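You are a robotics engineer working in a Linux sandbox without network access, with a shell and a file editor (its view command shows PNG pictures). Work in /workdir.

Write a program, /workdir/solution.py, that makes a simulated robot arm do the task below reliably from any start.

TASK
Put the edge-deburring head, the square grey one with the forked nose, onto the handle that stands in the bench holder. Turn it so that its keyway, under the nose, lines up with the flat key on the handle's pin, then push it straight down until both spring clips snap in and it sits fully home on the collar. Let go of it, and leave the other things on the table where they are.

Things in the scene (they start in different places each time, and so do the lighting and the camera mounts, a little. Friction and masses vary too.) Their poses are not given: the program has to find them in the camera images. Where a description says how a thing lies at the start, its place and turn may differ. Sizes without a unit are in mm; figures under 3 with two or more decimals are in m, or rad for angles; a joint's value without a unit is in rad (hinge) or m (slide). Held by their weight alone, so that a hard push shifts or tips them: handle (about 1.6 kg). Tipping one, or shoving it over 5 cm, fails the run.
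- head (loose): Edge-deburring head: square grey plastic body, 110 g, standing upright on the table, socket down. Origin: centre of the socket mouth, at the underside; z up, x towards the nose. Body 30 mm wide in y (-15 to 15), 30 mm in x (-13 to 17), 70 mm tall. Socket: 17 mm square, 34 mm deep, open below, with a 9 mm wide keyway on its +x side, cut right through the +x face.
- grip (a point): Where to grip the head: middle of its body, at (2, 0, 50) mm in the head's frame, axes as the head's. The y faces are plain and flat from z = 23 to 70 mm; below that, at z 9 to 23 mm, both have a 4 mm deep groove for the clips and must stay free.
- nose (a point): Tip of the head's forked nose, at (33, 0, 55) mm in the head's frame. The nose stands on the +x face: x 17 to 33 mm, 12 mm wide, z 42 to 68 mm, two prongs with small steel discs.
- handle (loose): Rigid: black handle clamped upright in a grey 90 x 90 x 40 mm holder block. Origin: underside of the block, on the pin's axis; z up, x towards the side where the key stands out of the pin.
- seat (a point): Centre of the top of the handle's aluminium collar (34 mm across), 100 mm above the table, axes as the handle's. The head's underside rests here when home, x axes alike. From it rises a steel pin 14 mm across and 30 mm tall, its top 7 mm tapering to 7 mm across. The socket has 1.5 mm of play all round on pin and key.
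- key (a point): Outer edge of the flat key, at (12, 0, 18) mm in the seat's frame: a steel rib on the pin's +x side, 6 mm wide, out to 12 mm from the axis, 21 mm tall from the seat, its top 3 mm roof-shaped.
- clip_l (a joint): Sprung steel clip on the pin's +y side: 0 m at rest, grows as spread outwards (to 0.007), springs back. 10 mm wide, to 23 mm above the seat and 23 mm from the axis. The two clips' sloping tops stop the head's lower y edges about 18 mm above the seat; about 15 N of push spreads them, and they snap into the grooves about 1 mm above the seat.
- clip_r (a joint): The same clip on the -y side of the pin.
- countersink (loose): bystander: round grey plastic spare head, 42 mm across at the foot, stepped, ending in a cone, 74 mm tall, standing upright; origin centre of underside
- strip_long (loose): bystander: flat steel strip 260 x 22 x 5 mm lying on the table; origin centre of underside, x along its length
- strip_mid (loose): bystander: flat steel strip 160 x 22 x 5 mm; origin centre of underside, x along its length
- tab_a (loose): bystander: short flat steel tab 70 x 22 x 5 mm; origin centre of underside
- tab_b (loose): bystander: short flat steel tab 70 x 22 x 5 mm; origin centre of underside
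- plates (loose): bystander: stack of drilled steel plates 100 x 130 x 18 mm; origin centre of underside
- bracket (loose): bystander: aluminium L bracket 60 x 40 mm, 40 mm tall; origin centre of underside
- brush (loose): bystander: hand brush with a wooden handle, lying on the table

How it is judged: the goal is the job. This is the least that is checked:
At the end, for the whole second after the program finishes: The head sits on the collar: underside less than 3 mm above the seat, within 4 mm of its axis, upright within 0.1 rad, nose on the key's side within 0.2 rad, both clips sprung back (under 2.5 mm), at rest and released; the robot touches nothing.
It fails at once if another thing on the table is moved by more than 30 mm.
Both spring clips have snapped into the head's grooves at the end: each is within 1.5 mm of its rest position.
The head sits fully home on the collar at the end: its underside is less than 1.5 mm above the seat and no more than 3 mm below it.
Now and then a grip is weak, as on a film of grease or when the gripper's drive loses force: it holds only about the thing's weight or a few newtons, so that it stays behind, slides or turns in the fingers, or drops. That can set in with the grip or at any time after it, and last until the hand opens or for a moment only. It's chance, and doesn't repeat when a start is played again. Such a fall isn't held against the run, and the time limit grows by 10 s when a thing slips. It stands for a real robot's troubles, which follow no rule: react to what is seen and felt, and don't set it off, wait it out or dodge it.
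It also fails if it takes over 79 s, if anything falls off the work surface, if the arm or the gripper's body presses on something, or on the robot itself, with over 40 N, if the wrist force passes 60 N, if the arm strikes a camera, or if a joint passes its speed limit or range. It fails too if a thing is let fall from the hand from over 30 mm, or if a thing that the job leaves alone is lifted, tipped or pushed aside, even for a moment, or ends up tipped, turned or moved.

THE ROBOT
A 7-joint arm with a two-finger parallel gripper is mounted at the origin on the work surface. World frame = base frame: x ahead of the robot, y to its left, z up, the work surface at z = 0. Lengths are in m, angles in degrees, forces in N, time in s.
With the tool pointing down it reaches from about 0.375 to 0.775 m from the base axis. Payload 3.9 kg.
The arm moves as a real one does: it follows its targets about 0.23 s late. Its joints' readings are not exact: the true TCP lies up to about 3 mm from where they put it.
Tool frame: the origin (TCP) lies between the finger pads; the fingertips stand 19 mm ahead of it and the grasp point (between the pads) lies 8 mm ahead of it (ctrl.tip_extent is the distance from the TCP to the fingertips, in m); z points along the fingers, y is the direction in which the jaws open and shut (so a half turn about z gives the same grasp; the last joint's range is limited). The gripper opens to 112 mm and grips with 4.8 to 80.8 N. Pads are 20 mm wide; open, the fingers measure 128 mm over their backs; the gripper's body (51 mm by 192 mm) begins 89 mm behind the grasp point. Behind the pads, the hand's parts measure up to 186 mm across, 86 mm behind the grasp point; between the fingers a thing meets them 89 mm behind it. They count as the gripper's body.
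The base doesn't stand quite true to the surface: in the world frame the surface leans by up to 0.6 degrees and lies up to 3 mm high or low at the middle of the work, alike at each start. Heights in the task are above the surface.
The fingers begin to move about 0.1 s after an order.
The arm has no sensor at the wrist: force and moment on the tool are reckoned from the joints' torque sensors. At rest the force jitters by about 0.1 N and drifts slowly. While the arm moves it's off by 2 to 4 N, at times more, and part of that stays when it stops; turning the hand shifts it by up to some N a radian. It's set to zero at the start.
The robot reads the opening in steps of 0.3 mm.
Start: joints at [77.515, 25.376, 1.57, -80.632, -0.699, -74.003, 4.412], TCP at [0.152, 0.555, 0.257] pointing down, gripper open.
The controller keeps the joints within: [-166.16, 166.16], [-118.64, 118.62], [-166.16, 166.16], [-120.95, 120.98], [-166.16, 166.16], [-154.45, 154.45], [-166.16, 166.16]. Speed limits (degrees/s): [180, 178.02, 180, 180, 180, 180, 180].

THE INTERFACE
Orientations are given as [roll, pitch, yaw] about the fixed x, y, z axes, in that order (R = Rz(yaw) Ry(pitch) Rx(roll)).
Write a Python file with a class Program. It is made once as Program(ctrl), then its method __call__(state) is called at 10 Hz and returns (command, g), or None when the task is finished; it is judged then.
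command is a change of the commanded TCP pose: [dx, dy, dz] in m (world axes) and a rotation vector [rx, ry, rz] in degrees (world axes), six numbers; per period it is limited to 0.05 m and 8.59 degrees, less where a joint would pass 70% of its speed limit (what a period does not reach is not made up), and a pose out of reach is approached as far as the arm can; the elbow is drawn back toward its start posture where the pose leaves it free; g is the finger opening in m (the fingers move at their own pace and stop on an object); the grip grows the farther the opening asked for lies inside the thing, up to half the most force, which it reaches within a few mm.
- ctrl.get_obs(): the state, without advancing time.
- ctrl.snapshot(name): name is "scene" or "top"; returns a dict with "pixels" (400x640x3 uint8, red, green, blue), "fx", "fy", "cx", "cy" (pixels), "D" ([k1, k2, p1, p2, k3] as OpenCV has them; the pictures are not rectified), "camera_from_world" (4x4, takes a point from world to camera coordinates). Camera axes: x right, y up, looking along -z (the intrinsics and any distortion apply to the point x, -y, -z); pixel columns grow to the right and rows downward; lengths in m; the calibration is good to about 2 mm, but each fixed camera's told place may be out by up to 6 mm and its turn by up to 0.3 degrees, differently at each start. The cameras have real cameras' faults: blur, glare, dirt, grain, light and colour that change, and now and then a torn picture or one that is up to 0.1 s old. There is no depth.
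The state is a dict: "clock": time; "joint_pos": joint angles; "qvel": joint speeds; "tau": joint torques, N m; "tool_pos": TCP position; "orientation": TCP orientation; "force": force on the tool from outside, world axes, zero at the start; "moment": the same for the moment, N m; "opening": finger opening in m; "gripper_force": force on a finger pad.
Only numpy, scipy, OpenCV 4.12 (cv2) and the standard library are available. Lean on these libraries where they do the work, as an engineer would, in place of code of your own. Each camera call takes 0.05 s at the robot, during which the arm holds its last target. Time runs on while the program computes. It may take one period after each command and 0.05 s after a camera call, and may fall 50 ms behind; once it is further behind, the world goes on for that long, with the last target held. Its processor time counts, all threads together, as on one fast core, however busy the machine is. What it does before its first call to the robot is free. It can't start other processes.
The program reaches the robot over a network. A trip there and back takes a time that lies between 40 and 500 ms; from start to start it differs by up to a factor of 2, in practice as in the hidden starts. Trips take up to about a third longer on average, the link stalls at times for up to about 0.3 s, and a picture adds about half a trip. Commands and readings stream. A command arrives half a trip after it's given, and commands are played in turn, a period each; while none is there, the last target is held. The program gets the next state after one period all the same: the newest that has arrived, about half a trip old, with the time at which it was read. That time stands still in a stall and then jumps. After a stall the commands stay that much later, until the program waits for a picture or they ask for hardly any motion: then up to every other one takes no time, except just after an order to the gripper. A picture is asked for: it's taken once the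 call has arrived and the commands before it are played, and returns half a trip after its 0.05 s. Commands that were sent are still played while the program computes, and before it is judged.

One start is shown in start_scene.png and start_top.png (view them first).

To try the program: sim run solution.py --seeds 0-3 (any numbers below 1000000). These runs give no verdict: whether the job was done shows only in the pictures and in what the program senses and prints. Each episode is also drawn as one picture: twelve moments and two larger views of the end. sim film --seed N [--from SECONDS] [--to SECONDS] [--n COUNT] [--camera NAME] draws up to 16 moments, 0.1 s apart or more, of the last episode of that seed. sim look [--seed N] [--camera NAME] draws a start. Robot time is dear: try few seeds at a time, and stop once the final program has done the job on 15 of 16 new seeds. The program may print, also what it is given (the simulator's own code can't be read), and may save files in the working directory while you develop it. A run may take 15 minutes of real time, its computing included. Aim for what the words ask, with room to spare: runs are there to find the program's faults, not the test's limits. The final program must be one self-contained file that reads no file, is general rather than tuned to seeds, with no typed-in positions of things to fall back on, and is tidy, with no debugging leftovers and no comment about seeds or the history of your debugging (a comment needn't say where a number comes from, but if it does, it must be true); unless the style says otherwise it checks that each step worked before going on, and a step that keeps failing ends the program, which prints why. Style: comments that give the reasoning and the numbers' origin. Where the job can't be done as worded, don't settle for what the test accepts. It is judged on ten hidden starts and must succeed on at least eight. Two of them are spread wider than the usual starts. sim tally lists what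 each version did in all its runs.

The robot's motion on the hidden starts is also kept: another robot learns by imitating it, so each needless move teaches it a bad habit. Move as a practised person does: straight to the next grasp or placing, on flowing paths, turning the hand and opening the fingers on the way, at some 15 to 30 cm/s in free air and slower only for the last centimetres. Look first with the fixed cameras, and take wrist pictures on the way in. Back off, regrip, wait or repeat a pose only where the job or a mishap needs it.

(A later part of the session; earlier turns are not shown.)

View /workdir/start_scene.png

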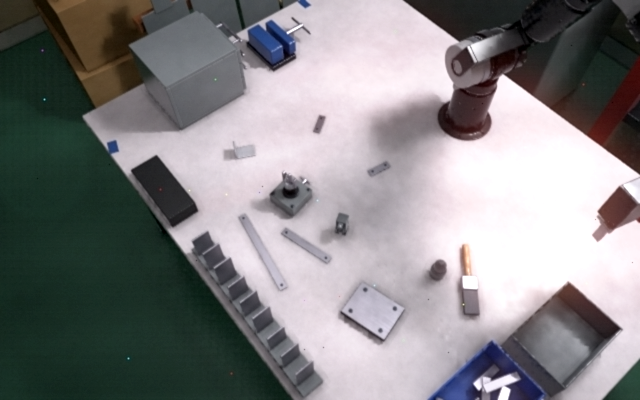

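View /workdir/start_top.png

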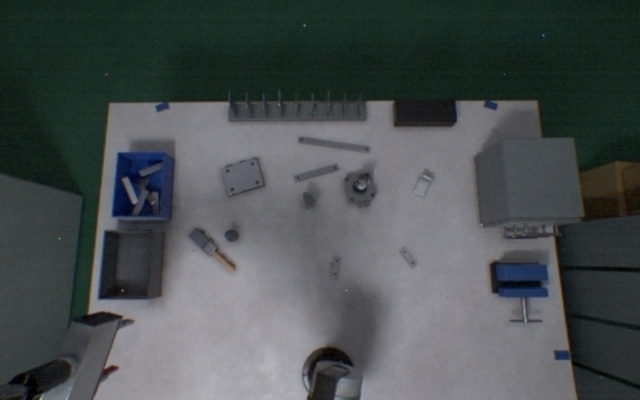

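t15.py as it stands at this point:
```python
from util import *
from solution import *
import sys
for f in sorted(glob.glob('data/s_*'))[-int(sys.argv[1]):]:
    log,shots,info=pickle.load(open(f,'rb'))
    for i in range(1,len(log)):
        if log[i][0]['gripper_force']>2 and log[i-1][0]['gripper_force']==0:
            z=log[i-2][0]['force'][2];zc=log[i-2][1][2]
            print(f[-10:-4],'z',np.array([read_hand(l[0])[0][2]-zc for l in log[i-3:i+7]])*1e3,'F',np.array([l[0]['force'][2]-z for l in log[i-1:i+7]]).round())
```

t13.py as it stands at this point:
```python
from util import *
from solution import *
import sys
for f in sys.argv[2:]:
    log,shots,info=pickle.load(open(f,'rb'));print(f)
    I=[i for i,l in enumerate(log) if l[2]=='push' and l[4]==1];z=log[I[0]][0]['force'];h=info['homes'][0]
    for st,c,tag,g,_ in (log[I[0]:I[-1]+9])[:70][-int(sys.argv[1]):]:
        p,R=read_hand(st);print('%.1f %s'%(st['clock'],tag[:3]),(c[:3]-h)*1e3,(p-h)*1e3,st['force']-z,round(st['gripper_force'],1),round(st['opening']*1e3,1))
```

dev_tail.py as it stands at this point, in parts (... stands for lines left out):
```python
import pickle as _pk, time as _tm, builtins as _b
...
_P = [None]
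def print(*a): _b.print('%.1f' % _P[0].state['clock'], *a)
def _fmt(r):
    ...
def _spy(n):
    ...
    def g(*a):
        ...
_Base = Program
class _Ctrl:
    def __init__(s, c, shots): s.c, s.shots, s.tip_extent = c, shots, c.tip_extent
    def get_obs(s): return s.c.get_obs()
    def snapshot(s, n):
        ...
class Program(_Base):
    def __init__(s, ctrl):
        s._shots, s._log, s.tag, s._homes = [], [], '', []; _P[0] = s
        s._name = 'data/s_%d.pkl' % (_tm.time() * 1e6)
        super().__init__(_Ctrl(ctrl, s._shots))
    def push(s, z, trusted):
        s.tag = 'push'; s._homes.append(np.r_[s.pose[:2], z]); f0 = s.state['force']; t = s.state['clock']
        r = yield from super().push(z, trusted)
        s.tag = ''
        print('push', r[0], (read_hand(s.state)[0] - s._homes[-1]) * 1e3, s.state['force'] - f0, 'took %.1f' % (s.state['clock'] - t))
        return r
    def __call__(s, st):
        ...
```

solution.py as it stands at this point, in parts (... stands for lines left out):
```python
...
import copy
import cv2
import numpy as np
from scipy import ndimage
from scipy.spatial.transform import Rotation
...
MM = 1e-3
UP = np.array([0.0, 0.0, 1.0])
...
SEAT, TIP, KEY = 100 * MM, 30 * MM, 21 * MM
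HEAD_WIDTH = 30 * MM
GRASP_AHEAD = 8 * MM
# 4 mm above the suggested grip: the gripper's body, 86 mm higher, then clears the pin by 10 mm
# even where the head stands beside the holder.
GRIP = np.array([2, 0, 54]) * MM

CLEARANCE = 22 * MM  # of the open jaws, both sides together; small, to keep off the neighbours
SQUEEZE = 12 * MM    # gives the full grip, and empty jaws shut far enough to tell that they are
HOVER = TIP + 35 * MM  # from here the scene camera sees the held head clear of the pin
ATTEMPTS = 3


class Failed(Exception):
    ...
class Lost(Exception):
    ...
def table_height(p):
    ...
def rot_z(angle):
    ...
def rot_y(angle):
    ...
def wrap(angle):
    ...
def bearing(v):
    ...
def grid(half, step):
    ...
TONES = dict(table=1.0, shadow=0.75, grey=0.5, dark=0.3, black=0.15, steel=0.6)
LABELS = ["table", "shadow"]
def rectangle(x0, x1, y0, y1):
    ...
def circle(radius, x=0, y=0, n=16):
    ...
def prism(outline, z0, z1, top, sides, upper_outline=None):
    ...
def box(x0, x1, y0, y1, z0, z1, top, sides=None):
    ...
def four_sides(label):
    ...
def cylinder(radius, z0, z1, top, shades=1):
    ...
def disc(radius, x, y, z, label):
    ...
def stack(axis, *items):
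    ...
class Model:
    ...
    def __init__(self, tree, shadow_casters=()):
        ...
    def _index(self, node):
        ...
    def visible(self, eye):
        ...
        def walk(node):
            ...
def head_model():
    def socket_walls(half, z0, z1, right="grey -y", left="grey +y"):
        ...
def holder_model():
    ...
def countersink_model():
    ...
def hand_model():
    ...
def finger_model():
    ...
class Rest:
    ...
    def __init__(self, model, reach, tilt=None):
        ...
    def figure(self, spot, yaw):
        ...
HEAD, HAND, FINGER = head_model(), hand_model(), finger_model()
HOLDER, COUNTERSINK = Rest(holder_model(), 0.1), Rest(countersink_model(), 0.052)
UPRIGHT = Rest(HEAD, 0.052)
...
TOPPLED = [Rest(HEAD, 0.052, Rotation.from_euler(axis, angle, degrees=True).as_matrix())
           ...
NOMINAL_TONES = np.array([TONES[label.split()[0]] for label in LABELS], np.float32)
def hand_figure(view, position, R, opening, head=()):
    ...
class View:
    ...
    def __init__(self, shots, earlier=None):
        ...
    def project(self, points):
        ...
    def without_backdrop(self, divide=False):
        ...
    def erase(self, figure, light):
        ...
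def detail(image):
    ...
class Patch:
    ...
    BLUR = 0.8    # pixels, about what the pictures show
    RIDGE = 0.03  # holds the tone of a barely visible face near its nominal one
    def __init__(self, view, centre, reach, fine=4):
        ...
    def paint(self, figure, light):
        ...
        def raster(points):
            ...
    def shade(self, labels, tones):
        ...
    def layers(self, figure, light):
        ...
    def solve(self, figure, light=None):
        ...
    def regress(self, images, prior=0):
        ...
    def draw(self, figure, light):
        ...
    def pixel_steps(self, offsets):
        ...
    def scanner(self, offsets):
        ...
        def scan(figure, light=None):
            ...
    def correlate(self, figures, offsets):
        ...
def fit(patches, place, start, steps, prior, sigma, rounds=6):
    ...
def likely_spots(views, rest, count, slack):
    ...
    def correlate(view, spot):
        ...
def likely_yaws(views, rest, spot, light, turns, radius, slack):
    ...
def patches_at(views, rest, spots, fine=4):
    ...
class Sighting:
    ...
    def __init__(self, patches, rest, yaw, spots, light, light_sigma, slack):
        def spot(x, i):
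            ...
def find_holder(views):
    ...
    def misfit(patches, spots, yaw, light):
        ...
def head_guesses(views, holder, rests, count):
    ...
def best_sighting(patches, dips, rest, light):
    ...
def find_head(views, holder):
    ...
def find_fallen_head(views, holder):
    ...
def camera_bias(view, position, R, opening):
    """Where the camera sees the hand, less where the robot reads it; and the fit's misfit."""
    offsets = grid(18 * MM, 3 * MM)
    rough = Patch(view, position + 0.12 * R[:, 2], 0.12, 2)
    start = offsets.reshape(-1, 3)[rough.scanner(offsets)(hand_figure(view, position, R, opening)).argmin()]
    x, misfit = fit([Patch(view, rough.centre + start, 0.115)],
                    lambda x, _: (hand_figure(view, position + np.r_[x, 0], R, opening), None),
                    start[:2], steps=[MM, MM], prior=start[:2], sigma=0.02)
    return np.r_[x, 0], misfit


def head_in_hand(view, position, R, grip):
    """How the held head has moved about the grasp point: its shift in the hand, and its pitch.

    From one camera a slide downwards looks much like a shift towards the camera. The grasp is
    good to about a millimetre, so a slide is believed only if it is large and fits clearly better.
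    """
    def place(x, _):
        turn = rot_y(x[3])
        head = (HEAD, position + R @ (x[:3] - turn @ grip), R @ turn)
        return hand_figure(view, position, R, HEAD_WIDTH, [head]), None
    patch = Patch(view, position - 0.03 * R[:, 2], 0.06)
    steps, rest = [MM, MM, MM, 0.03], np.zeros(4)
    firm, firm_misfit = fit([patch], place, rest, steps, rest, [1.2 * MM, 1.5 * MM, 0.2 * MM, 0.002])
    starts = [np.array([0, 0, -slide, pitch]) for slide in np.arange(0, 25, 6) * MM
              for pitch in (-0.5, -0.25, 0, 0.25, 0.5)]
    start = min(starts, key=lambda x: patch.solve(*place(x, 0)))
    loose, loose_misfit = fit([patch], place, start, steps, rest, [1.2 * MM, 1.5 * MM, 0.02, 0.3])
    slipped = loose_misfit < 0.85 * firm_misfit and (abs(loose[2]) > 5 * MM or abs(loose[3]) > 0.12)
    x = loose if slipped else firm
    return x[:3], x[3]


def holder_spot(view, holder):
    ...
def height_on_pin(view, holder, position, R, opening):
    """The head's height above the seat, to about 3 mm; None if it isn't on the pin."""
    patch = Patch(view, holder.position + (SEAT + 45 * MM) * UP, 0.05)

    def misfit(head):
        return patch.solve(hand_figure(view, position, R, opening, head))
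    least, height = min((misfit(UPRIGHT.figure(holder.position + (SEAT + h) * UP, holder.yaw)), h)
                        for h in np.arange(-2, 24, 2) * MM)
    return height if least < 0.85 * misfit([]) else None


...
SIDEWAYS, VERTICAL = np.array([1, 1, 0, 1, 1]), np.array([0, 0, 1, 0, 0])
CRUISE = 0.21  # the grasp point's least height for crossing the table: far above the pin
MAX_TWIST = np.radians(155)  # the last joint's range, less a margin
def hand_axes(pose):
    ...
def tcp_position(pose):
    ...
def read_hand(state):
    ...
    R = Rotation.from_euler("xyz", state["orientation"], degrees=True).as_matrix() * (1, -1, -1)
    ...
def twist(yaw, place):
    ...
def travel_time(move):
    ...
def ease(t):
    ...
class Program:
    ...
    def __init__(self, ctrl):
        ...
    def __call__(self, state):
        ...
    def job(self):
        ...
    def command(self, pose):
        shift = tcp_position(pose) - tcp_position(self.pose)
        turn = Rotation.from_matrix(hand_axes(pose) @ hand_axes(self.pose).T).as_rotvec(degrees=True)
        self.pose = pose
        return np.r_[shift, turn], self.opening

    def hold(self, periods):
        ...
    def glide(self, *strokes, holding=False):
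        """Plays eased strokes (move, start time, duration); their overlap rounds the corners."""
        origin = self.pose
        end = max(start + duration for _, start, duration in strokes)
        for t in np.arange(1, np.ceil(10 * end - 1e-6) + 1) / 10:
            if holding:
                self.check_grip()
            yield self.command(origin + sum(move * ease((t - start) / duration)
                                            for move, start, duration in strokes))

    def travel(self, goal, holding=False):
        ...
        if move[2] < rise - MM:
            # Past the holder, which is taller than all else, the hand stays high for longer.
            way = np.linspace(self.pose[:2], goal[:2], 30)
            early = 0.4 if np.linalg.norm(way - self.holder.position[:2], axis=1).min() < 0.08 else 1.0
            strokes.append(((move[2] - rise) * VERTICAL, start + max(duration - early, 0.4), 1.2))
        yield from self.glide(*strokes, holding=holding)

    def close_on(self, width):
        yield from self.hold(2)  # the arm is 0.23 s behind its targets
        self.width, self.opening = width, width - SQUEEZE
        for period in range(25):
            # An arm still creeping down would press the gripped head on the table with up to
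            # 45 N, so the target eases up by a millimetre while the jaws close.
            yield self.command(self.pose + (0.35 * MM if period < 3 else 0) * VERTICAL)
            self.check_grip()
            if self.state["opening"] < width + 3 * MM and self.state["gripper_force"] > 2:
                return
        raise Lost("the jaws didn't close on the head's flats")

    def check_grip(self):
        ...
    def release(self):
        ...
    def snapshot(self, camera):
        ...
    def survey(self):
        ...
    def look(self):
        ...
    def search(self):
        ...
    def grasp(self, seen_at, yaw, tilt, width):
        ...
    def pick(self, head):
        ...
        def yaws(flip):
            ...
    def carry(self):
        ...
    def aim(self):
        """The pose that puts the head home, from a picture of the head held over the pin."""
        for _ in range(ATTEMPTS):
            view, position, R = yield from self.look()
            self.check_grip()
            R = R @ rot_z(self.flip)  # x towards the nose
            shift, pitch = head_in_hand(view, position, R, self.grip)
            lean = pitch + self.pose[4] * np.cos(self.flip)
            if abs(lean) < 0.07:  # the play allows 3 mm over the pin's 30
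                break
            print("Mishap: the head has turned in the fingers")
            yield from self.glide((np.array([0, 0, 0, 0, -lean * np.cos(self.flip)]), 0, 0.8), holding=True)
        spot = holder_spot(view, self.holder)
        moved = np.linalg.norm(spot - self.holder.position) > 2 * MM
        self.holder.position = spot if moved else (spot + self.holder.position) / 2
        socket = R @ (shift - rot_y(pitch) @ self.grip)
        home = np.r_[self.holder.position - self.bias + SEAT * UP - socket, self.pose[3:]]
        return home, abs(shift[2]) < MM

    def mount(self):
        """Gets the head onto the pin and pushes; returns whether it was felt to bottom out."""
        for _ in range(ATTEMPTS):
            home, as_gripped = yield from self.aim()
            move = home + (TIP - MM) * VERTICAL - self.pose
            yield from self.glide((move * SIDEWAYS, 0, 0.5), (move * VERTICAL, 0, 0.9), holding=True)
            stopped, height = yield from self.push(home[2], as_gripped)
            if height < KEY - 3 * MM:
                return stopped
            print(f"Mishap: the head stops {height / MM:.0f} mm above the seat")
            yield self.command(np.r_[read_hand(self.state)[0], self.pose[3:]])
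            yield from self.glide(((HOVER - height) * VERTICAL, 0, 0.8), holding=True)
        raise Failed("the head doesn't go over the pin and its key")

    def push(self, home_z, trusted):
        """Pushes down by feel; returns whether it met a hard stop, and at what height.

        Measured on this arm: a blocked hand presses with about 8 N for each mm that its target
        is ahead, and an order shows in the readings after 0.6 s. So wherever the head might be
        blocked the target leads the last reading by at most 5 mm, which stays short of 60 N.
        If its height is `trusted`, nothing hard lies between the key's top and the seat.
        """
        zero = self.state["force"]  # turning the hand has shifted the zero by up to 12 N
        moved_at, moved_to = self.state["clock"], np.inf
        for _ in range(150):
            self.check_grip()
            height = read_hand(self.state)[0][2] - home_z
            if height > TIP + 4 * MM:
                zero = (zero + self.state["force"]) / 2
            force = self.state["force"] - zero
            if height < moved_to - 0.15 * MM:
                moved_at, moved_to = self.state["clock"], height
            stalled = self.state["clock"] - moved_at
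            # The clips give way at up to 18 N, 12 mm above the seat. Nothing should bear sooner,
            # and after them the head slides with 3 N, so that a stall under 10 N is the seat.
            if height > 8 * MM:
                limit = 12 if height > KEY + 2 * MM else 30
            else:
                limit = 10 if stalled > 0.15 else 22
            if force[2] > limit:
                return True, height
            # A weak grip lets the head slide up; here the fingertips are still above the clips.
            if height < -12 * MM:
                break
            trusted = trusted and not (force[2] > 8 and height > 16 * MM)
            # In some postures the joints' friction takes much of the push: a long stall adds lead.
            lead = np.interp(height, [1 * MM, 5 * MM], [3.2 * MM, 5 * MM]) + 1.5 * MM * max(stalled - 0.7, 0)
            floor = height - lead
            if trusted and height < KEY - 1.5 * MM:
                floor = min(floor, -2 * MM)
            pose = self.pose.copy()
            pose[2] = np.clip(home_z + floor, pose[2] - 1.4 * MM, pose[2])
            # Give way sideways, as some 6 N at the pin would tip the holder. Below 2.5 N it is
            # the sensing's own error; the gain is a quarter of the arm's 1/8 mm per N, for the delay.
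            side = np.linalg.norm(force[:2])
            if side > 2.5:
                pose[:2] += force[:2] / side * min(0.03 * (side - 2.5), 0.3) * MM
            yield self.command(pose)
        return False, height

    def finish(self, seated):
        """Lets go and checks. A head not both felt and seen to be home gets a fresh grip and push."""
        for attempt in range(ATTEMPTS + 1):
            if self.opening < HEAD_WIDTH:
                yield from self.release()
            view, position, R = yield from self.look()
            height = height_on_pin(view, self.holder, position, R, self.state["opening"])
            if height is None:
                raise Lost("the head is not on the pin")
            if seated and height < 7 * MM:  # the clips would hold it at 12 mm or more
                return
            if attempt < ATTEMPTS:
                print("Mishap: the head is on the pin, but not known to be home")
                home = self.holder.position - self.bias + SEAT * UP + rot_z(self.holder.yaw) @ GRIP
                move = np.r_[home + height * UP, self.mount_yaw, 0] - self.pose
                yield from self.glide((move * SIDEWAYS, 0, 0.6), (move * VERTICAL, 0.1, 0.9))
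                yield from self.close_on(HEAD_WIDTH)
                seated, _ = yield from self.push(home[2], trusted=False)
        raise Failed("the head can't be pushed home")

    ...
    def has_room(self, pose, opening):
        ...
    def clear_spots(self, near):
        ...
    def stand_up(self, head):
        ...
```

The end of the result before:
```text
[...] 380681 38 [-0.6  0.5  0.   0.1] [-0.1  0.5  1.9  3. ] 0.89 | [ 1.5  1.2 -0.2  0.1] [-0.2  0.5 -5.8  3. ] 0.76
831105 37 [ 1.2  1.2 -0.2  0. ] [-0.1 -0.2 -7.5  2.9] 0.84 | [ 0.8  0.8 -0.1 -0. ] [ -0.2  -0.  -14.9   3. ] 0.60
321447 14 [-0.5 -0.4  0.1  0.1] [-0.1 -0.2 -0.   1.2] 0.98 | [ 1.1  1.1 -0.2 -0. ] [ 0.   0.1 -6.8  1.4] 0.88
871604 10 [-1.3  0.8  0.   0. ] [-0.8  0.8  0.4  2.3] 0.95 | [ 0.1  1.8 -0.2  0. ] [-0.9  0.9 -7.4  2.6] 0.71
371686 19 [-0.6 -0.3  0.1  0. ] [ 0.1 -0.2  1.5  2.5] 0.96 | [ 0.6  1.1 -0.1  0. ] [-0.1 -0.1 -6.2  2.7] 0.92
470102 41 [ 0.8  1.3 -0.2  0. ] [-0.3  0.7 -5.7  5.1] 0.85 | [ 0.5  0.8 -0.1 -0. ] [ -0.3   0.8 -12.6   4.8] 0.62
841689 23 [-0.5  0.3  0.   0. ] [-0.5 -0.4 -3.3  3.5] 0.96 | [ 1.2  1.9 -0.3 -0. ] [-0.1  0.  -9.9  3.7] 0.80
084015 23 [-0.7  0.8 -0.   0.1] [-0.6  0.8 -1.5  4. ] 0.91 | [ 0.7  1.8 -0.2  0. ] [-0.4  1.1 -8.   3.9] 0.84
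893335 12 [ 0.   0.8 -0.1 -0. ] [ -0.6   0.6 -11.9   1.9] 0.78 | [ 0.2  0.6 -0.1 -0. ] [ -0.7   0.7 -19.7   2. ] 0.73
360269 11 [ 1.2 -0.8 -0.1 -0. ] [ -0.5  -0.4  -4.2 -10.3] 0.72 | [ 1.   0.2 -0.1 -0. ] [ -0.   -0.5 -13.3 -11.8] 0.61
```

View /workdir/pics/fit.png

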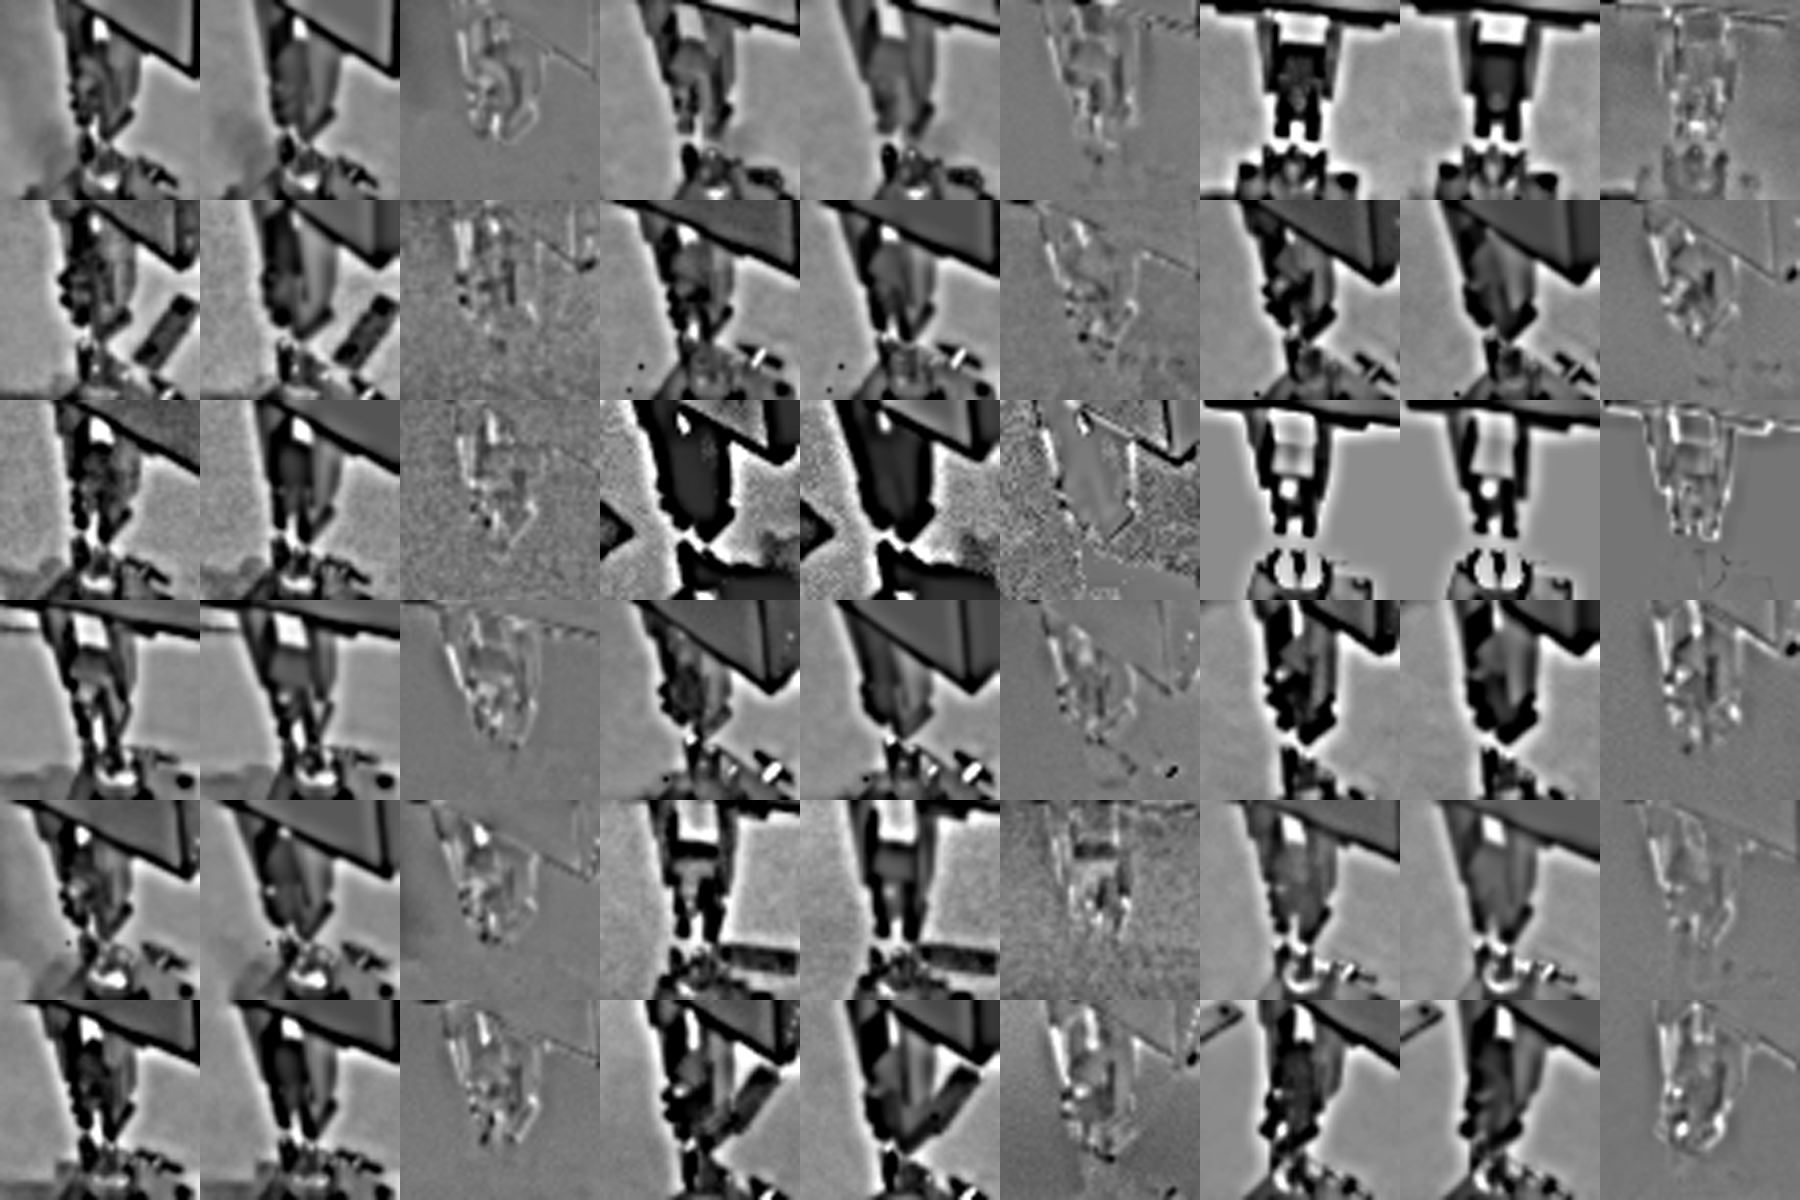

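```bash
cd /workdir; python3 - <<'E'
s=open('solution.py').read()
def rep(a,b):
    global s
    assert s.count(a)==1,a
    s=s.replace(a,b)
rep("[1.2 * MM, 1.5 * MM, 0.2 * MM, 0.002]","[0.6 * MM, 0.6 * MM, 0.2 * MM, 0.002]")
rep('''rest, [1.2 * MM, 1.5 * MM, 0.02, 0.3])
    slipped = loose_misfit < 0.85 * firm_misfit and (abs(loose[2]) > 5 * MM or abs(loose[3]) > 0.12)
''','''rest, [0.5 * MM, 0.5 * MM, 0.02, 0.15], 8)
    # Heads that had not moved were fitted with a pitch of 0.05 +- 0.02 and a slide of 2 +- 3 mm.
    loose[3] -= 0.05
    slipped = loose_misfit < 0.87 * firm_misfit and (abs(loose[2]) > 7 * MM or abs(loose[3]) > 0.1)
''')
rep('''        yield from self.hold(2)  # the arm is 0.23 s behind its targets
        self.width, self.opening = width, width - SQUEEZE
        for period in range(25):
            # An arm still creeping down would press the gripped head on the table with up to
            # 45 N, so the target eases up by a millimetre while the jaws close.
            yield self.command(self.pose + (0.35 * MM if period < 3 else 0) * VERTICAL)
''','''        # The arm is 0.23 s behind and creeps on for longer. Gripped in that creep, the head is
        # pressed on the table with up to 45 N; easing the target up by a millimetre ends it.
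        yield from self.hold(1)
        yield from self.glide((MM * VERTICAL, 0, 0.3))
        self.width, self.opening = width, width - SQUEEZE
        for _ in range(25):
            yield from self.hold(1)
''')
rep("limit = 12 if height > KEY + 2 * MM else 30","limit = 12 if height > TIP - 4 * MM else 26")
rep('''            stopped, height = yield from self.push(home[2], as_gripped)
            if height < KEY - 3 * MM:
                return stopped''','''            seated, height = yield from self.push(home[2], as_gripped)
            if height < KEY - 2 * MM:
                return seated''')
rep("                return True, height","                return height < 5 * MM, height")
rep("returns whether it met a hard stop, and at what height.","returns whether it ended on the seat, and at what height.")
rep("if seated and height < 7 * MM:  # the clips would hold it at 12 mm or more","if seated and height < 5 * MM:  # short of the snap, the clips hold it 12 mm up")
rep("for h in np.arange(-2, 24, 2) * MM)","for h in np.arange(-4, 24, 2) * MM)")
rep("Nothing should bear sooner,\n            # and after them the head slides with 3 N, so that a stall under 10 N is the seat.","Nothing should bear at the\n            # pin's tip, and past the clips the head slides with 3 N: a stall at 10 N is the seat.")
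open('solution.py','w').write(s)
E
(cat solution.py dev_tail.py inj_b.py; echo "MODE='low'") > inj.py; sim run inj.py --seeds 18 | grep -v -e printed:
cat solution.py dev_tail.py > exp.py; sim run exp.py --seeds 20-27 | grep -v -e printed: -e drawn; python3 t15.py 9
```

```text
seed 18: ran (23.82 s, 2.15 s of it while the program computed)
  peaks (forces smoothed over 0.04 s; joint_speed as a share of its limit): {'wrist_N': 19.94, 'joint_speed': 0.55}
    1.0 find_holder <[ 509.53 -196.85] yaw 11.7 d [2.15 5.46] m 0.072 rest 1> True
    1.0 find_head <[604.59  72.79] yaw -75.5 d [0.94 0.56] m 0.057 rest 0> <[509.75 262.18] yaw -5.6 d [ 1.68 -0.56] m 0.117 rest 2> True
    7.2 camera_bias [0.04 2.95 0.  ] 0.103
    12.2 camera_bias [0.86 4.72 0.  ] 0.075
    13.1 camera_bias [-0.33  3.05  0.  ] 0.077
    13.1 head_in_hand [ -0.61   0.38 -13.71] -0.008
    20.1 push True [0.19 0.29 0.23] [-1.74  0.84 12.7 ] took 5.9
    22.3 camera_bias [-0.38  3.33  0.  ] 0.066
    22.3 height_on_pin -0.002
    22.3 The head is home.
    22.3 data/s_1799224347817679.pkl weak [9.7] [9.7] 1
seed 18 drawn, picture: /workdir/pics/film_40_18.png
1 run
seed 20: stopped at 20.16 s: the force at the wrist passed 60 N (20.16 s, 1.82 s of it while the program computed)
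  peaks (forces smoothed over 0.04 s; joint_speed as a share of its limit): {'wrist_N': 60.05, 'joint_speed': 0.39}
    0.9 find_holder <[ 490.13 -155.84] yaw 28.3 d [0.17 0.58] m 0.092 rest 1> True
    0.9 find_head <[446.22 -40.84] yaw -106.4 d [-0.33 -0.76] m 0.075 rest 0> <[498.36 251.71] yaw -4.0 d [ 1.02 -1.08] m 0.051 rest 2> True
    7.0 camera_bias [-3.06 -6.59  0.  ] 0.088
    14.6 camera_bias [-2.79 -6.95  0.  ] 0.068
    14.6 head_in_hand [ 0.63  0.65 -0.06] 0.000
    19.7 push True [0.26 0.41 0.01] [-5.72  4.11 25.85] took 4.1
seed 21: ran (22.34 s, 2.43 s of it while the program computed)
  peaks (forces smoothed over 0.04 s; joint_speed as a share of its limit): {'wrist_N': 19.24, 'joint_speed': 0.22}
    1.1 find_holder <[ 702.58 -100.1 ] yaw 12.1 d [-4.13 -3.77] m 0.084 rest 1> True
    1.1 find_head <[538.34  11.03] yaw 5.7 d [-0.78 -0.81] m 0.053 rest 0> <[571.91 310.97] yaw -0.1 d [-2.72 -2.95] m 0.080 rest 2> True
    7.7 camera_bias [-1.65 -0.81  0.  ] 0.126
    12.7 camera_bias [-1.01 -1.06  0.  ] 0.147
    12.7 head_in_hand [-0.12  0.4  -0.  ] 0.000
    18.5 push True [0.12 0.28 0.01] [-1.88 -2.24 13.41] took 4.7
    20.7 camera_bias [-0.35 -0.74  0.  ] 0.128
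    20.7 height_on_pin -0.004
    20.7 The head is home.
    20.7 data/s_1799224376965216.pkl weak [] [] 0
seed 22: ran (23.44 s, 2.3 s of it while the program computed)
  peaks (forces smoothed over 0.04 s; joint_speed as a share of its limit): {'wrist_N': 39.97, 'joint_speed': 0.45}
    1.2 find_holder <[ 639.79 -198.18] yaw 33.3 d [-4.28  9.58] m 0.078 rest 1> True
    1.2 find_head <[544.96 175.74] yaw 158.5 d [-1.43 -1.49] m 0.059 rest 0> <[414.22 313.59] yaw -6.8 d [-3.3  -3.47] m 0.063 rest 2> True
    7.4 camera_bias [-7.24 -0.41  0.  ] 0.139
    13.5 camera_bias [-7.98 -2.1   0.  ] 0.112
    13.5 head_in_hand [ 1.18  0.44 -0.13] 0.000
    19.5 push True [ 0.35  0.31 -0.05] [-5.71  1.22 15.31] took 4.8
    21.8 camera_bias [-7.21 -1.31  0.  ] 0.111
    21.8 height_on_pin -0.004
    21.8 The head is home.
    21.8 data/s_1799224376989134.pkl weak [] [] 0
seed 23: ran (25.55 s, 3.17 s of it while the program computed)
  peaks (forces smoothed over 0.04 s; joint_speed as a share of its limit): {'wrist_N': 18.31, 'joint_speed': 0.44}
    1.2 find_holder <[ 533.38 -173.57] yaw 12.6 d [-3.52  9.77] m 0.076 rest 1> True
    1.2 find_head <[483.05 177.69] yaw -52.6 d [-0.85 -0.43] m 0.070 rest 0> <[472.35  90.1 ] yaw 5.6 d [-1.9  -2.18] m 0.074 rest 2> True
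    8.3 camera_bias [-2.36 -1.09  0.  ] 0.070
    13.9 camera_bias [-5.52 -2.89  0.  ] 0.091
    13.9 head_in_hand [-0.17 -0.37  0.03] 0.000
    21.6 push True [ 0.32 -0.76 -5.11] [-4.92  2.66 11.49] took 6.6
    23.9 camera_bias [-4.88 -2.88  0.  ] 0.079
    23.9 height_on_pin -0.002
    23.9 The head is home.
    23.9 data/s_1799224376571407.pkl weak [10.6] [18.7] 73
seed 24: ran (22.68 s, 2.18 s of it while the program computed)
  peaks (forces smoothed over 0.04 s; joint_speed as a share of its limit): {'wrist_N': 47.04, 'joint_speed': 0.29}
    1.1 find_holder <[ 437.06 -118.8 ] yaw 27.4 d [ 5.11 -8.57] m 0.073 rest 1> True
    1.1 find_head <[477.57 252.2 ] yaw -180.0 d [0.69 0.95] m 0.050 rest 0> <[508.65  83.16] yaw -6.2 d [-1.06  0.05] m 0.059 rest 2> True
    6.7 camera_bias [-4.61  1.39  0.  ] 0.139
    13.3 camera_bias [-2.7   2.75  0.  ] 0.089
    13.3 head_in_hand [-0.29  1.38 -0.06] 0.001
    18.8 push True [ 0.35  0.24 -0.02] [-2.7   3.01 24.72] took 4.5
    21.1 camera_bias [-4.28  2.07  0.  ] 0.069
    21.1 height_on_pin -0.002
    21.1 The head is home.
    21.1 data/s_1799224402982720.pkl weak [] [] 0
seed 25: ran (21.96 s, 2.31 s of it while the program computed)
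  peaks (forces smoothed over 0.04 s; joint_speed as a share of its limit): {'wrist_N': 58.31, 'joint_speed': 0.31}
    0.8 find_holder <[ 413.33 -114.44] yaw 22.5 d [ 0.01 -0.67] m 0.087 rest 1> True
    0.8 find_head <[388.05 270.77] yaw -137.1 d [2.47 1.45] m 0.077 rest 0> <[413.19  88.51] yaw 3.5 d [0.71 0.07] m 0.082 rest 2> True
    6.1 camera_bias [-4.13 -2.72  0.  ] 0.096
    13.3 camera_bias [-5.14 -2.05  0.  ] 0.092
    13.3 head_in_hand [-0.46  0.2  -0.03] 0.001
    18.3 push True [ 0.17  0.21 -0.07] [-2.76  0.01 31.26] took 4.0
    20.4 camera_bias [-6.22 -1.86  0.  ] 0.073
    20.4 height_on_pin -0.002
    20.4 The head is home.
    20.4 data/s_1799224406777315.pkl weak [] [] 0
seed 26: ran (24.74 s, 1.73 s of it while the program computed)
  peaks (forces smoothed over 0.04 s; joint_speed as a share of its limit): {'wrist_N': 43.88, 'joint_speed': 0.37}
    1.1 find_holder <[ 581.89 -223.83] yaw 35.0 d [13.12  8.53] m 0.076 rest 1> True
    1.1 find_head <[420.26  56.16] yaw -82.7 d [-4.7  -0.66] m 0.056 rest 0> <[506.96 283.17] yaw -23.3 d [-4.27 -0.95] m 0.097 rest 2> True
    6.8 camera_bias [-6.07  2.13  0.  ] 0.080
    14.9 camera_bias [-3.25  3.4   0.  ] 0.068
    14.9 head_in_hand [-0.15  1.78 -0.05] 0.000
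    20.9 push True [0.38 0.56 0.11] [-4.85  2.08 21.48] took 4.9
    23.2 camera_bias [-3.71  3.53  0.  ] 0.063
    23.2 height_on_pin -0.004
    23.2 The head is home.
    23.2 data/s_1799224409690672.pkl weak [] [] 0
seed 27: ran (21.11 s, 2.08 s of it while the program computed)
  peaks (forces smoothed over 0.04 s; joint_speed as a share of its limit): {'wrist_N': 41.25, 'joint_speed': 0.31}
    0.8 find_holder <[617.21 -82.62] yaw 20.5 d [ 2.06 10.53] m 0.074 rest 1> True
    0.8 find_head <[410.13 210.98] yaw 165.9 d [ 0.39 -0.8 ] m 0.059 rest 0> <[546.68 133.85] yaw 7.5 d [-0.51 -2.5 ] m 0.075 rest 2> True
    6.0 camera_bias [ 2.36 -2.03  0.  ] 0.067
    12.1 camera_bias [3.64 0.36 0.  ] 0.107
    12.1 head_in_hand [ 0.12 -0.46 -0.  ] 0.000
    17.4 push True [ 0.3   0.6  -0.01] [-5.26  3.72 24.96] took 4.2
    19.6 camera_bias [ 2.71 -1.06  0.  ] 0.091
    19.6 height_on_pin -0.002
    19.6 The head is home.
    19.6 data/s_1799224419706635.pkl weak [] [] 0
8 run
360269 z [ 0.68  0.22  0.11  0.07  0.07  0.05  0.03  0.01 -0.    0.82] F [-0.  2.  5.  8. 13. 20. 21. -3.]
817679 z [-1.34 -2.33 -3.11 -2.11 -0.92 -0.1   0.3   0.48  0.69  2.67] F [-0. -1. -1. -1. -1. -1. -1. -1.]
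571407 z [-0.67 -1.47 -2.22 -2.01 -1.16 -0.24  0.27  0.45  0.56  0.76] F [ 0. -0. -1. -1. -1. -1. -1. -1.]
989134 z [0.69 0.7  0.72 0.73 0.73 0.76 0.77 0.73 0.69 0.71] F [-0. -0. -1. -1. -1. -1.  5.  4.]
982720 z [-0.42 -0.9  -1.46 -1.7  -1.65 -1.32 -0.55  0.09  0.4   1.37] F [ 0.  9. -1. -2. -1. -1. -1. -1.]
777315 z [ 0.2   0.03 -0.14 -0.21 -0.24 -0.26 -0.28 -0.3  -0.17  2.04] F [-0.  5. 11. 18. 25. 31.  0. -3.]
690672 z [0.45 0.44 0.44 0.44 0.44 0.44 0.44 0.43 0.44 0.44] F [-0. -0. -0. -0. -0. -0. -0. -0.]
```

```bash
cd /workdir; python3 t13.py 22 data/s_1799224406777315.pkl data/s_1799224402982720.pkl data/s_1799224409690672.pkl data/s_1799224376965216.pkl
```

```text
data/s_1799224406777315.pkl
16.9 pus [ 0.07 -0.09  7.52] [ 0.46 -0.   16.63] [ 2.23 -4.06  2.45] 40.4 29.9
17.0 pus [ 0.1  -0.14  6.12] [ 0.46  0.01 15.9 ] [ 2.31 -4.1   2.56] 40.4 29.9
17.1 pus [ 0.13 -0.19  4.72] [ 0.52  0.03 14.95] [ 2.51 -4.4   2.95] 40.4 29.9
17.2 pus [ 0.16 -0.23  3.32] [ 0.58  0.08 14.03] [ 2.17 -4.35  4.  ] 40.4 29.9
17.3 pus [ 0.18 -0.26  1.92] [ 0.68  0.14 13.17] [ 2.15 -3.7   5.87] 40.4 29.9
17.4 pus [ 0.18 -0.26  0.52] [ 0.82  0.13 12.55] [ 0.82 -2.54 16.69] 40.4 29.9
17.5 pus [ 0.21 -0.3  -0.88] [ 0.92  0.23 11.34] [ 2.09 -3.84  2.62] 40.4 29.9
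17.6 pus [ 0.24 -0.35 -2.  ] [0.91 0.25 9.53] [ 2.25 -4.42  2.68] 40.4 29.9
17.7 pus [ 0.27 -0.39 -2.  ] [0.75 0.13 7.42] [ 2.56 -3.99  2.83] 40.4 29.9
17.8 pus [ 0.32 -0.45 -2.  ] [0.57 0.02 5.33] [ 3.07 -4.77  2.95] 40.4 29.9
17.9 pus [ 0.36 -0.52 -2.  ] [ 0.47 -0.03  3.52] [ 2.56 -5.09  3.72] 40.4 29.9
18.0 pus [ 0.4  -0.59 -2.  ] [ 0.41 -0.06  1.93] [ 2.84 -5.04  4.18] 40.4 29.9
18.1 pus [ 0.44 -0.63 -2.88] [0.07 0.2  0.32] [ 2.52 -4.    2.42] 40.4 29.9
18.2 pus [ 0.44 -0.63 -3.25] [ 0.08  0.22 -0.05] [-0.07 -2.13 22.25] 40.4 29.9
18.3  [ 0.17  0.21 -0.07] [ 0.17  0.21 -0.07] [-2.76  0.01 31.26] 40.4 29.9
18.4  [ 0.17  0.21 -0.07] [ 0.23  0.2  -0.12] [-5.26  1.27 39.22] 40.4 29.9
18.5  [ 0.17  0.21 -0.07] [ 0.31  0.18 -0.15] [-7.72  2.95 46.86] 40.4 29.9
18.6  [0.17 0.21 2.94] [ 0.39  0.17 -0.17] [-9.59  4.31 54.35] 40.4 29.9
18.7  [ 0.17  0.21 10.87] [ 0.42  0.16 -0.19] [-10.08   4.77  59.74] 40.4 29.9
18.8  [ 0.17  0.21 22.08] [-0.17  0.95 -1.97] [ 0.77 -1.32  1.84] 0.0 35.6
18.9  [ 0.17  0.21 34.93] [-0.32  1.57 -2.31] [ 1.1  -1.33  2.09] 0.0 46.3
19.0  [ 0.17  0.21 47.78] [-0.29  1.04 -2.28] [ 1.22 -1.61  2.05] 0.0 51.5
data/s_1799224402982720.pkl
17.4 pus [0.   0.   5.06] [ 0.39  0.19 16.35] [-0.77 -0.87  4.12] 40.1 29.9
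17.5 pus [0.   0.   3.66] [ 0.49  0.22 15.29] [-0.76 -0.58  4.78] 40.1 29.9
17.6 pus [0.   0.   2.26] [ 0.53  0.24 14.39] [-1.03 -0.3   4.45] 40.1 29.9
17.7 pus [0.   0.   0.86] [ 0.59  0.23 13.39] [-0.8  -0.4   5.27] 40.1 29.9
17.8 pus [ 0.    0.   -0.54] [ 0.74  0.14 12.78] [-1.21  0.1  11.62] 40.1 29.9
17.9 pus [ 0.    0.   -1.94] [ 1.11 -0.25 12.19] [-1.49 -0.28 12.07] 40.2 29.9
18.0 pus [ 0.  0. -2.] [ 0.61  0.33 10.6 ] [-0.79 -0.45  2.11] 40.1 29.9
18.1 pus [ 0.  0. -2.] [0.56 0.5  8.46] [-0.54 -0.14  1.67] 40.1 29.9
18.2 pus [ 0.  0. -2.] [0.41 0.31 6.09] [-0.74  0.48  1.33] 40.1 29.9
18.3 pus [ 0.  0. -2.] [0.26 0.31 4.11] [-0.    0.14  1.12] 40.1 29.9
18.4 pus [ 0.  0. -2.] [0.21 0.27 2.56] [-0.07 -0.09  1.08] 40.1 29.9
18.5 pus [ 0.    0.   -2.38] [0.01 0.4  0.82] [-0.59 -0.07  0.57] 40.1 29.9
18.6 pus [-0.    0.01 -3.16] [0.09 0.4  0.04] [-1.17  2.59 14.36] 40.1 29.9
18.7 pus [-0.01  0.02 -3.19] [0.23 0.32 0.01] [-2.13  2.56 19.9 ] 40.1 29.9
18.8  [ 0.35  0.24 -0.02] [ 0.35  0.24 -0.02] [-2.7   3.01 24.72] 40.1 29.9
18.9  [ 0.35  0.24 -0.02] [ 0.47  0.18 -0.04] [-3.59  3.45 29.44] 40.1 29.9
19.0  [ 0.35  0.24 -0.02] [ 0.6   0.11 -0.07] [-4.69  4.11 34.65] 40.1 29.9
19.1  [0.35 0.24 2.99] [ 0.74  0.06 -0.09] [-5.32  4.32 38.98] 40.1 29.9
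19.2  [ 0.35  0.24 10.92] [ 0.83  0.01 -0.11] [-6.66  5.18 44.4 ] 40.1 29.9
19.3  [ 0.35  0.24 22.13] [ 0.89 -0.12 -0.16] [-6.53  5.31 48.25] 40.2 29.9
19.4  [ 0.35  0.24 34.98] [ 0.77  0.05 -1.78] [-0.64  0.17 -0.21] 0.0 34.8
19.5  [ 0.35  0.24 47.83] [ 0.63  0.46 -2.06] [-0.74  0.36  1.05] 0.0 46.5
data/s_1799224409690672.pkl
19.4 pus [-0.   -0.01  4.73] [ 0.2  -0.06 15.94] [ 0.   -2.11  3.64] 40.4 29.9
19.6 pus [-0.01 -0.02  3.33] [ 0.04  0.19 14.87] [-0.8  -1.74  5.45] 40.4 29.9
19.7 pus [-0.02 -0.03  1.93] [-0.02  0.28 13.72] [-0.95 -1.65  6.18] 40.4 29.9
19.8 pus [-0.04 -0.04  0.53] [ 0.1   0.12 12.85] [-1.63 -1.54 13.65] 40.4 29.9
19.9 pus [-0.07 -0.06 -0.87] [ 0.43 -0.3  12.5 ] [-2.22 -1.22 19.8 ] 40.4 29.9
20.0 pus [-0.09 -0.08 -2.  ] [-0.14  0.34 10.25] [-0.91 -2.19  3.5 ] 40.4 29.9
20.1 pus [-0.1 -0.1 -2. ] [-0.1   0.29  9.26] [-1.   -2.43  3.24] 40.4 29.9
20.2 pus [-0.12 -0.12 -2.  ] [-0.02  0.17  8.32] [-1.12 -2.15  3.29] 40.4 29.9
20.2 pus [-0.14 -0.15 -2.  ] [0.05 0.1  7.46] [-1.16 -2.33  3.52] 40.4 29.9
20.3 pus [-0.15 -0.16 -2.  ] [0.37 0.25 6.59] [-1.29 -1.65  3.05] 40.4 29.9
20.5 pus [-0.16 -0.17 -2.  ] [0.47 0.32 4.17] [-0.93 -1.69  2.84] 40.4 29.9
20.5 pus [-0.17 -0.17 -2.  ] [0.43 0.35 2.37] [-1.05 -1.12  3.13] 40.4 29.9
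20.7 pus [-0.17 -0.17 -3.04] [0.15 0.76 0.16] [-1.22 -0.04  9.6 ] 40.4 29.9
20.8 pus [-0.25 -0.15 -3.07] [0.26 0.67 0.13] [-4.26  1.71 17.86] 40.4 29.9
20.9  [0.38 0.56 0.11] [0.38 0.56 0.11] [-4.85  2.08 21.48] 40.4 29.9
21.0  [0.38 0.56 0.11] [0.51 0.39 0.08] [-5.91  2.59 25.69] 40.4 29.9
21.1  [0.38 0.56 0.11] [0.63 0.25 0.06] [-6.84  3.37 30.19] 40.4 29.9
21.2  [0.38 0.56 3.12] [0.75 0.12 0.05] [-7.39  4.14 33.72] 40.4 29.9
21.3  [ 0.38  0.56 11.05] [0.91 0.04 0.04] [-7.61  4.25 37.29] 40.4 29.9
21.4  [ 0.38  0.56 22.26] [ 1.   -0.02 -0.01] [-8.15  4.98 44.42] 40.4 29.9
21.5  [ 0.38  0.56 35.11] [ 1.51  0.5  -1.67] [ 0.92 -0.46  3.92] 0.0 33.3
21.6  [ 0.38  0.56 47.96] [ 1.43  1.82 -2.5 ] [0.96 0.12 2.4 ] 0.0 44.5
data/s_1799224376965216.pkl
17.1 pus [-0.   -0.01  6.21] [ 0.26 -0.11 16.37] [ 0.51 -3.12  3.89] 40.4 29.9
17.2 pus [-0.   -0.02  4.81] [ 0.25 -0.11 15.48] [ 0.13 -3.27  4.37] 40.4 29.9
17.3 pus [-0.   -0.04  3.41] [ 0.26 -0.1  14.54] [ 0.31 -3.65  4.68] 40.4 29.9
17.4 pus [-0.   -0.05  2.01] [ 0.3  -0.04 13.4 ] [-0.01 -3.3   6.97] 40.4 29.9
17.5 pus [-0.   -0.05  0.61] [ 0.44 -0.05 12.72] [-0.72 -2.58 13.21] 40.4 29.9
17.6 pus [-0.02 -0.06 -0.79] [ 0.53 -0.07 12.43] [-2.08 -2.02 19.4 ] 40.4 29.9
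17.7 pus [-0.01 -0.09 -2.  ] [0.33 0.08 9.86] [ 1.   -3.97  2.61] 40.4 29.9
17.8 pus [-0.01 -0.13 -2.  ] [0.1  0.25 7.2 ] [ 0.99 -4.2   3.31] 40.4 29.9
17.9 pus [-0.01 -0.16 -2.  ] [0.04 0.27 5.66] [ 0.38 -3.73  2.9 ] 40.4 29.9
18.0 pus [-0.01 -0.19 -2.  ] [0.08 0.25 4.4 ] [ 0.43 -3.95  2.73] 40.4 29.9
18.1 pus [-0.01 -0.19 -2.  ] [0.1  0.22 3.12] [ 0.63 -3.06  2.78] 40.4 29.9
18.2 pus [-0.01 -0.21 -2.  ] [0.07 0.21 1.85] [ 0.05 -3.72  2.86] 40.4 29.9
18.3 pus [-0.01 -0.26 -3.11] [-0.02  0.3   0.09] [ 0.1  -4.32  3.31] 40.4 29.9
18.4 pus [-0.02 -0.27 -3.16] [0.07 0.28 0.04] [-0.84 -3.03  9.22] 40.4 29.9
18.5  [0.12 0.28 0.01] [0.12 0.28 0.01] [-1.88 -2.24 13.41] 40.4 29.9
18.6  [0.12 0.28 0.01] [0.15 0.31 0.01] [-2.35 -3.   14.43] 40.4 29.9
18.7  [0.12 0.28 0.01] [0.16 0.32 0.01] [-2.39 -3.08 15.26] 40.4 29.9
18.8  [0.12 0.28 3.02] [ 0.15  0.32 -0.  ] [-2.52 -3.23 15.82] 40.4 29.9
18.9  [ 0.12  0.28 10.95] [ 0.16  0.33 -0.01] [-2.64 -3.01 17.85] 40.4 29.9
19.0  [ 0.12  0.28 22.16] [ 0.19  0.35 -0.03] [-3.61 -2.95 21.31] 40.4 29.9
19.1  [ 0.12  0.28 35.01] [ 0.15  1.44 -1.55] [-0.94 -0.65  0.62] 0.0 35.6
19.1  [ 0.12  0.28 47.87] [ 0.22  1.95 -1.69] [-0.37 -0.42  1.24] 0.0 45.2
```

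```bash
cd /workdir; python3 - <<'E'
s=open('solution.py').read()
def rep(a,b):
    global s
    assert s.count(a)==1,a
    s=s.replace(a,b)
a=s.index('    def push(self');b=s.index("            # Give way sideways")
s=s[:a]+'''    def push(self, home_z, doubt, snapped=False):
        """Pushes down by feel; returns whether it ended on the seat, and at what height.

        Heights count from where the seat is expected; it may be higher by `doubt`. Measured on
        this arm: an order shows in the readings after 0.6 s, and a blocked hand's force grows by
        up to 25 N a second for each mm that its target is ahead. So the target runs freely only
        where nothing hard can lie, and comes onto the seat no more than 2 mm ahead.
        """
        zero = self.state["force"]  # turning the hand has shifted the zero by up to 12 N
        seat, clips_at, moved_at, moved_to = doubt, None, self.state["clock"], np.inf
        for _ in range(150):
            self.check_grip()
            height = read_hand(self.state)[0][2] - home_z
            if height > TIP + 4 * MM:
                zero = (zero + self.state["force"]) / 2
            force = self.state["force"] - zero
            if height < moved_to - 0.15 * MM:
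                moved_at, moved_to = self.state["clock"], height
            stalled = self.state["clock"] - moved_at

            # The clips peak at 12 to 20 N, SNAP above the seat, which tells where the seat is if
            # the head has slipped. Past them it slides with 3 N, so that 8 N means the seat.
            if not snapped and force[2] > 8 and height < TIP - 6 * MM:
                clips_at, seat = height, max(height - SNAP, 0)
            snapped = snapped or (clips_at is not None and height < clips_at - 3 * MM)
            if snapped:
                limit = 8 if stalled > 0.15 else 14
            else:  # nothing should bear at the pin's tip
                limit = 12 if height > TIP - 4 * MM else 23
            if force[2] > limit:
                return height < (seat + 3 * MM if snapped else 3 * MM), height
            # A weak grip lets the head slide up through the fingers, and a fresh one is needed.
            # At 16 mm the fingertips are still 4 mm above the clips.
            if height < (-3 * MM if clips_at is None and not snapped else -16 * MM):
                break

            if height > KEY - 1.5 * MM:  # tip and key are still to pass; they rarely touch
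                floor = height - 5 * MM
            else:  # in some postures the joints' friction takes the push: a long stall adds lead
                floor = min(seat - 1.3 * MM, height - (2 + 1.5 * max(stalled - 0.6, 0)) * MM)
            pose = self.pose.copy()
            to_go = max(pose[2] - home_z - floor, 0)
            pose[2] -= min(to_go, 1.4 * MM, 0.3 * (pose[2] - home_z - seat if to_go > 2 * MM and pose[2] - home_z > seat else 0) + 0.5 * MM)
'''.replace('''            to_go = max(pose[2] - home_z - floor, 0)
            pose[2] -= min(to_go, 1.4 * MM, 0.3 * (pose[2] - home_z - seat if to_go > 2 * MM and pose[2] - home_z > seat else 0) + 0.5 * MM)
''','''            target = pose[2] - home_z
            step = np.interp(target - seat, [0, 4 * MM], [0.5 * MM, 1.4 * MM])
            pose[2] -= np.clip(target - floor, 0, step)
''')+s[b:]
rep("return home, abs(shift[2]) < MM","return home, 0 if abs(shift[2]) < MM else 4 * MM")
rep('"""The pose that puts the head home, from a picture of the head held over the pin."""','"""From a picture of the head over the pin: the pose that puts it home, and its height\'s doubt."""')
rep("home, as_gripped = yield","home, doubt = yield")
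rep("self.push(home[2], as_gripped)","self.push(home[2], doubt)")
rep("self.push(home[2], trusted=False)","self.push(home[2], 3 * MM, snapped=height < 5 * MM)")
rep("CLEARANCE = 22","SNAP = 12.5 * MM     # the head's height above the seat as the clips give way, from force traces\nCLEARANCE = 22")
a=s.index('    def close_on(self');b=s.index("            self.check_grip()\n            if self.state[\"opening\"] < width + 3")
s=s[:a]+'''    def close_on(self, width, rise=0.3 * MM):
        """Closes the jaws while the target eases up by `rise` each period.

        The arm is 0.23 s behind and creeps on for longer. Gripped during that creep, the head
        was pressed on the table with up to 45 N; the start of the lift puts an end to it.
        """
        self.width = width
        for period in range(30):
            if period == 3:
                self.opening = width - SQUEEZE
            yield self.command(self.pose + (rise if period < 10 else 0) * VERTICAL)
'''+s[b:]
rep('''                yield from self.close_on(HEAD_WIDTH)''','''                yield from self.close_on(HEAD_WIDTH, rise=0)''')
rep('''        return np.r_[x, 0], misfit''','') if False else None
rep('''        return np.r_[shift, turn], self.opening''','''        return np.r_[shift, turn], self.opening''')
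rep('''    return height if least < 0.85 * misfit([]) else None''','''    # A head known to be home was fitted 0 to 4 mm too low.
    return height + 2 * MM if least < 0.85 * misfit([]) else None''')
rep("if seated and height < 5 * MM:","if seated and height < 6 * MM:")
rep("snapped=height < 5 * MM","snapped=height < 6 * MM")
open('solution.py','w').write(s)
d=open('dev_tail.py').read().replace("def push(s, z, trusted):","def push(s, z, *a, **k):").replace("push(z, trusted)","push(z, *a, **k)");open('dev_tail.py','w').write(d)
E
cat solution.py dev_tail.py > exp.py; sim run exp.py --seeds 20,25,24,21,10 | grep -v -e printed: -e drawn -e find_ -e camera_b; python3 t15.py 5
```

```text
seed 20: ran (25.77 s, 2.13 s of it while the program computed)
  peaks (forces smoothed over 0.04 s; joint_speed as a share of its limit): {'wrist_N': 21.61, 'joint_speed': 0.39}
    14.7 head_in_hand [ 0.64  0.61 -0.07] 0.000
    22.0 push True [-0.01  0.23 -5.28] [-3.35  1.29 10.2 ] took 6.3
    24.2 height_on_pin 0.000
    24.2 The head is home.
    24.2 data/s_1799224526961893.pkl weak [10.8] [18.9] 75
seed 25: ran (22.15 s, 2.5 s of it while the program computed)
  peaks (forces smoothed over 0.04 s; joint_speed as a share of its limit): {'wrist_N': 41.89, 'joint_speed': 0.31}
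    13.2 head_in_hand [-0.67  0.35  0.02] 0.001
    18.5 push True [0.18 0.22 0.03] [-2.01 -0.23 16.5 ] took 4.1
    20.6 height_on_pin 0.000
    20.6 The head is home.
    20.6 data/s_1799224526832176.pkl weak [] [] 0
seed 24: ran (24.27 s, 3.53 s of it while the program computed)
  peaks (forces smoothed over 0.04 s; joint_speed as a share of its limit): {'wrist_N': 36.4, 'joint_speed': 0.29}
    14.4 head_in_hand [-0.09  1.45 -0.04] 0.001
    20.2 push True [0.42 0.13 0.05] [-2.77  0.51 15.61] took 4.7
    22.6 height_on_pin 0.000
    22.6 The head is home.
    22.6 data/s_1799224526896885.pkl weak [] [] 0
seed 21: ran (22.71 s, 2.62 s of it while the program computed)
  peaks (forces smoothed over 0.04 s; joint_speed as a share of its limit): {'wrist_N': 17.63, 'joint_speed': 0.22}
    12.6 head_in_hand [-0.64  0.2  -0.  ] 0.000
    18.8 push True [0.09 0.61 0.13] [-0.91 -0.45  8.99] took 5.0
    21.1 height_on_pin -0.002
    21.1 The head is home.
    21.1 data/s_1799224526991311.pkl weak [] [] 0
seed 10: ran (24.3 s, 2.93 s of it while the program computed)
  peaks (forces smoothed over 0.04 s; joint_speed as a share of its limit): {'wrist_N': 15.83, 'joint_speed': 0.51}
    14.4 head_in_hand [-1.07 -0.57  0.08] 0.001
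    20.5 push True [0.1  0.15 0.09] [-2.48 -1.37 10.74] took 5.0
    22.7 height_on_pin -0.002
    22.7 The head is home.
    22.7 data/s_1799224546048868.pkl weak [10.3] [10.3] 1
5 run
832176 z [-1.07 -1.27 -1.42 -1.47 -1.5  -1.51 -1.53 -1.52 -1.41  1.67] F [-0.  6. 13. 20. 24. 22. -2. -3.]
896885 z [-1.64 -2.15 -2.64 -2.99 -2.98 -2.97 -2.95 -2.79 -1.76  0.13] F [ 0. 10.  9.  6.  3. -1. -1. -1.]
961893 z [-0.96 -1.16 -1.28 -1.34 -1.36 -1.37 -1.38 -1.4  -1.33  0.83] F [ 0.  3.  8. 13. 18. 22.  1. -2.]
048868 z [-1.21 -2.38 -3.62 -4.3  -3.5  -1.91 -0.75  0.    0.41  1.93] F [-0. -1. -2. -2. -2. -2. -2. -2.]
```

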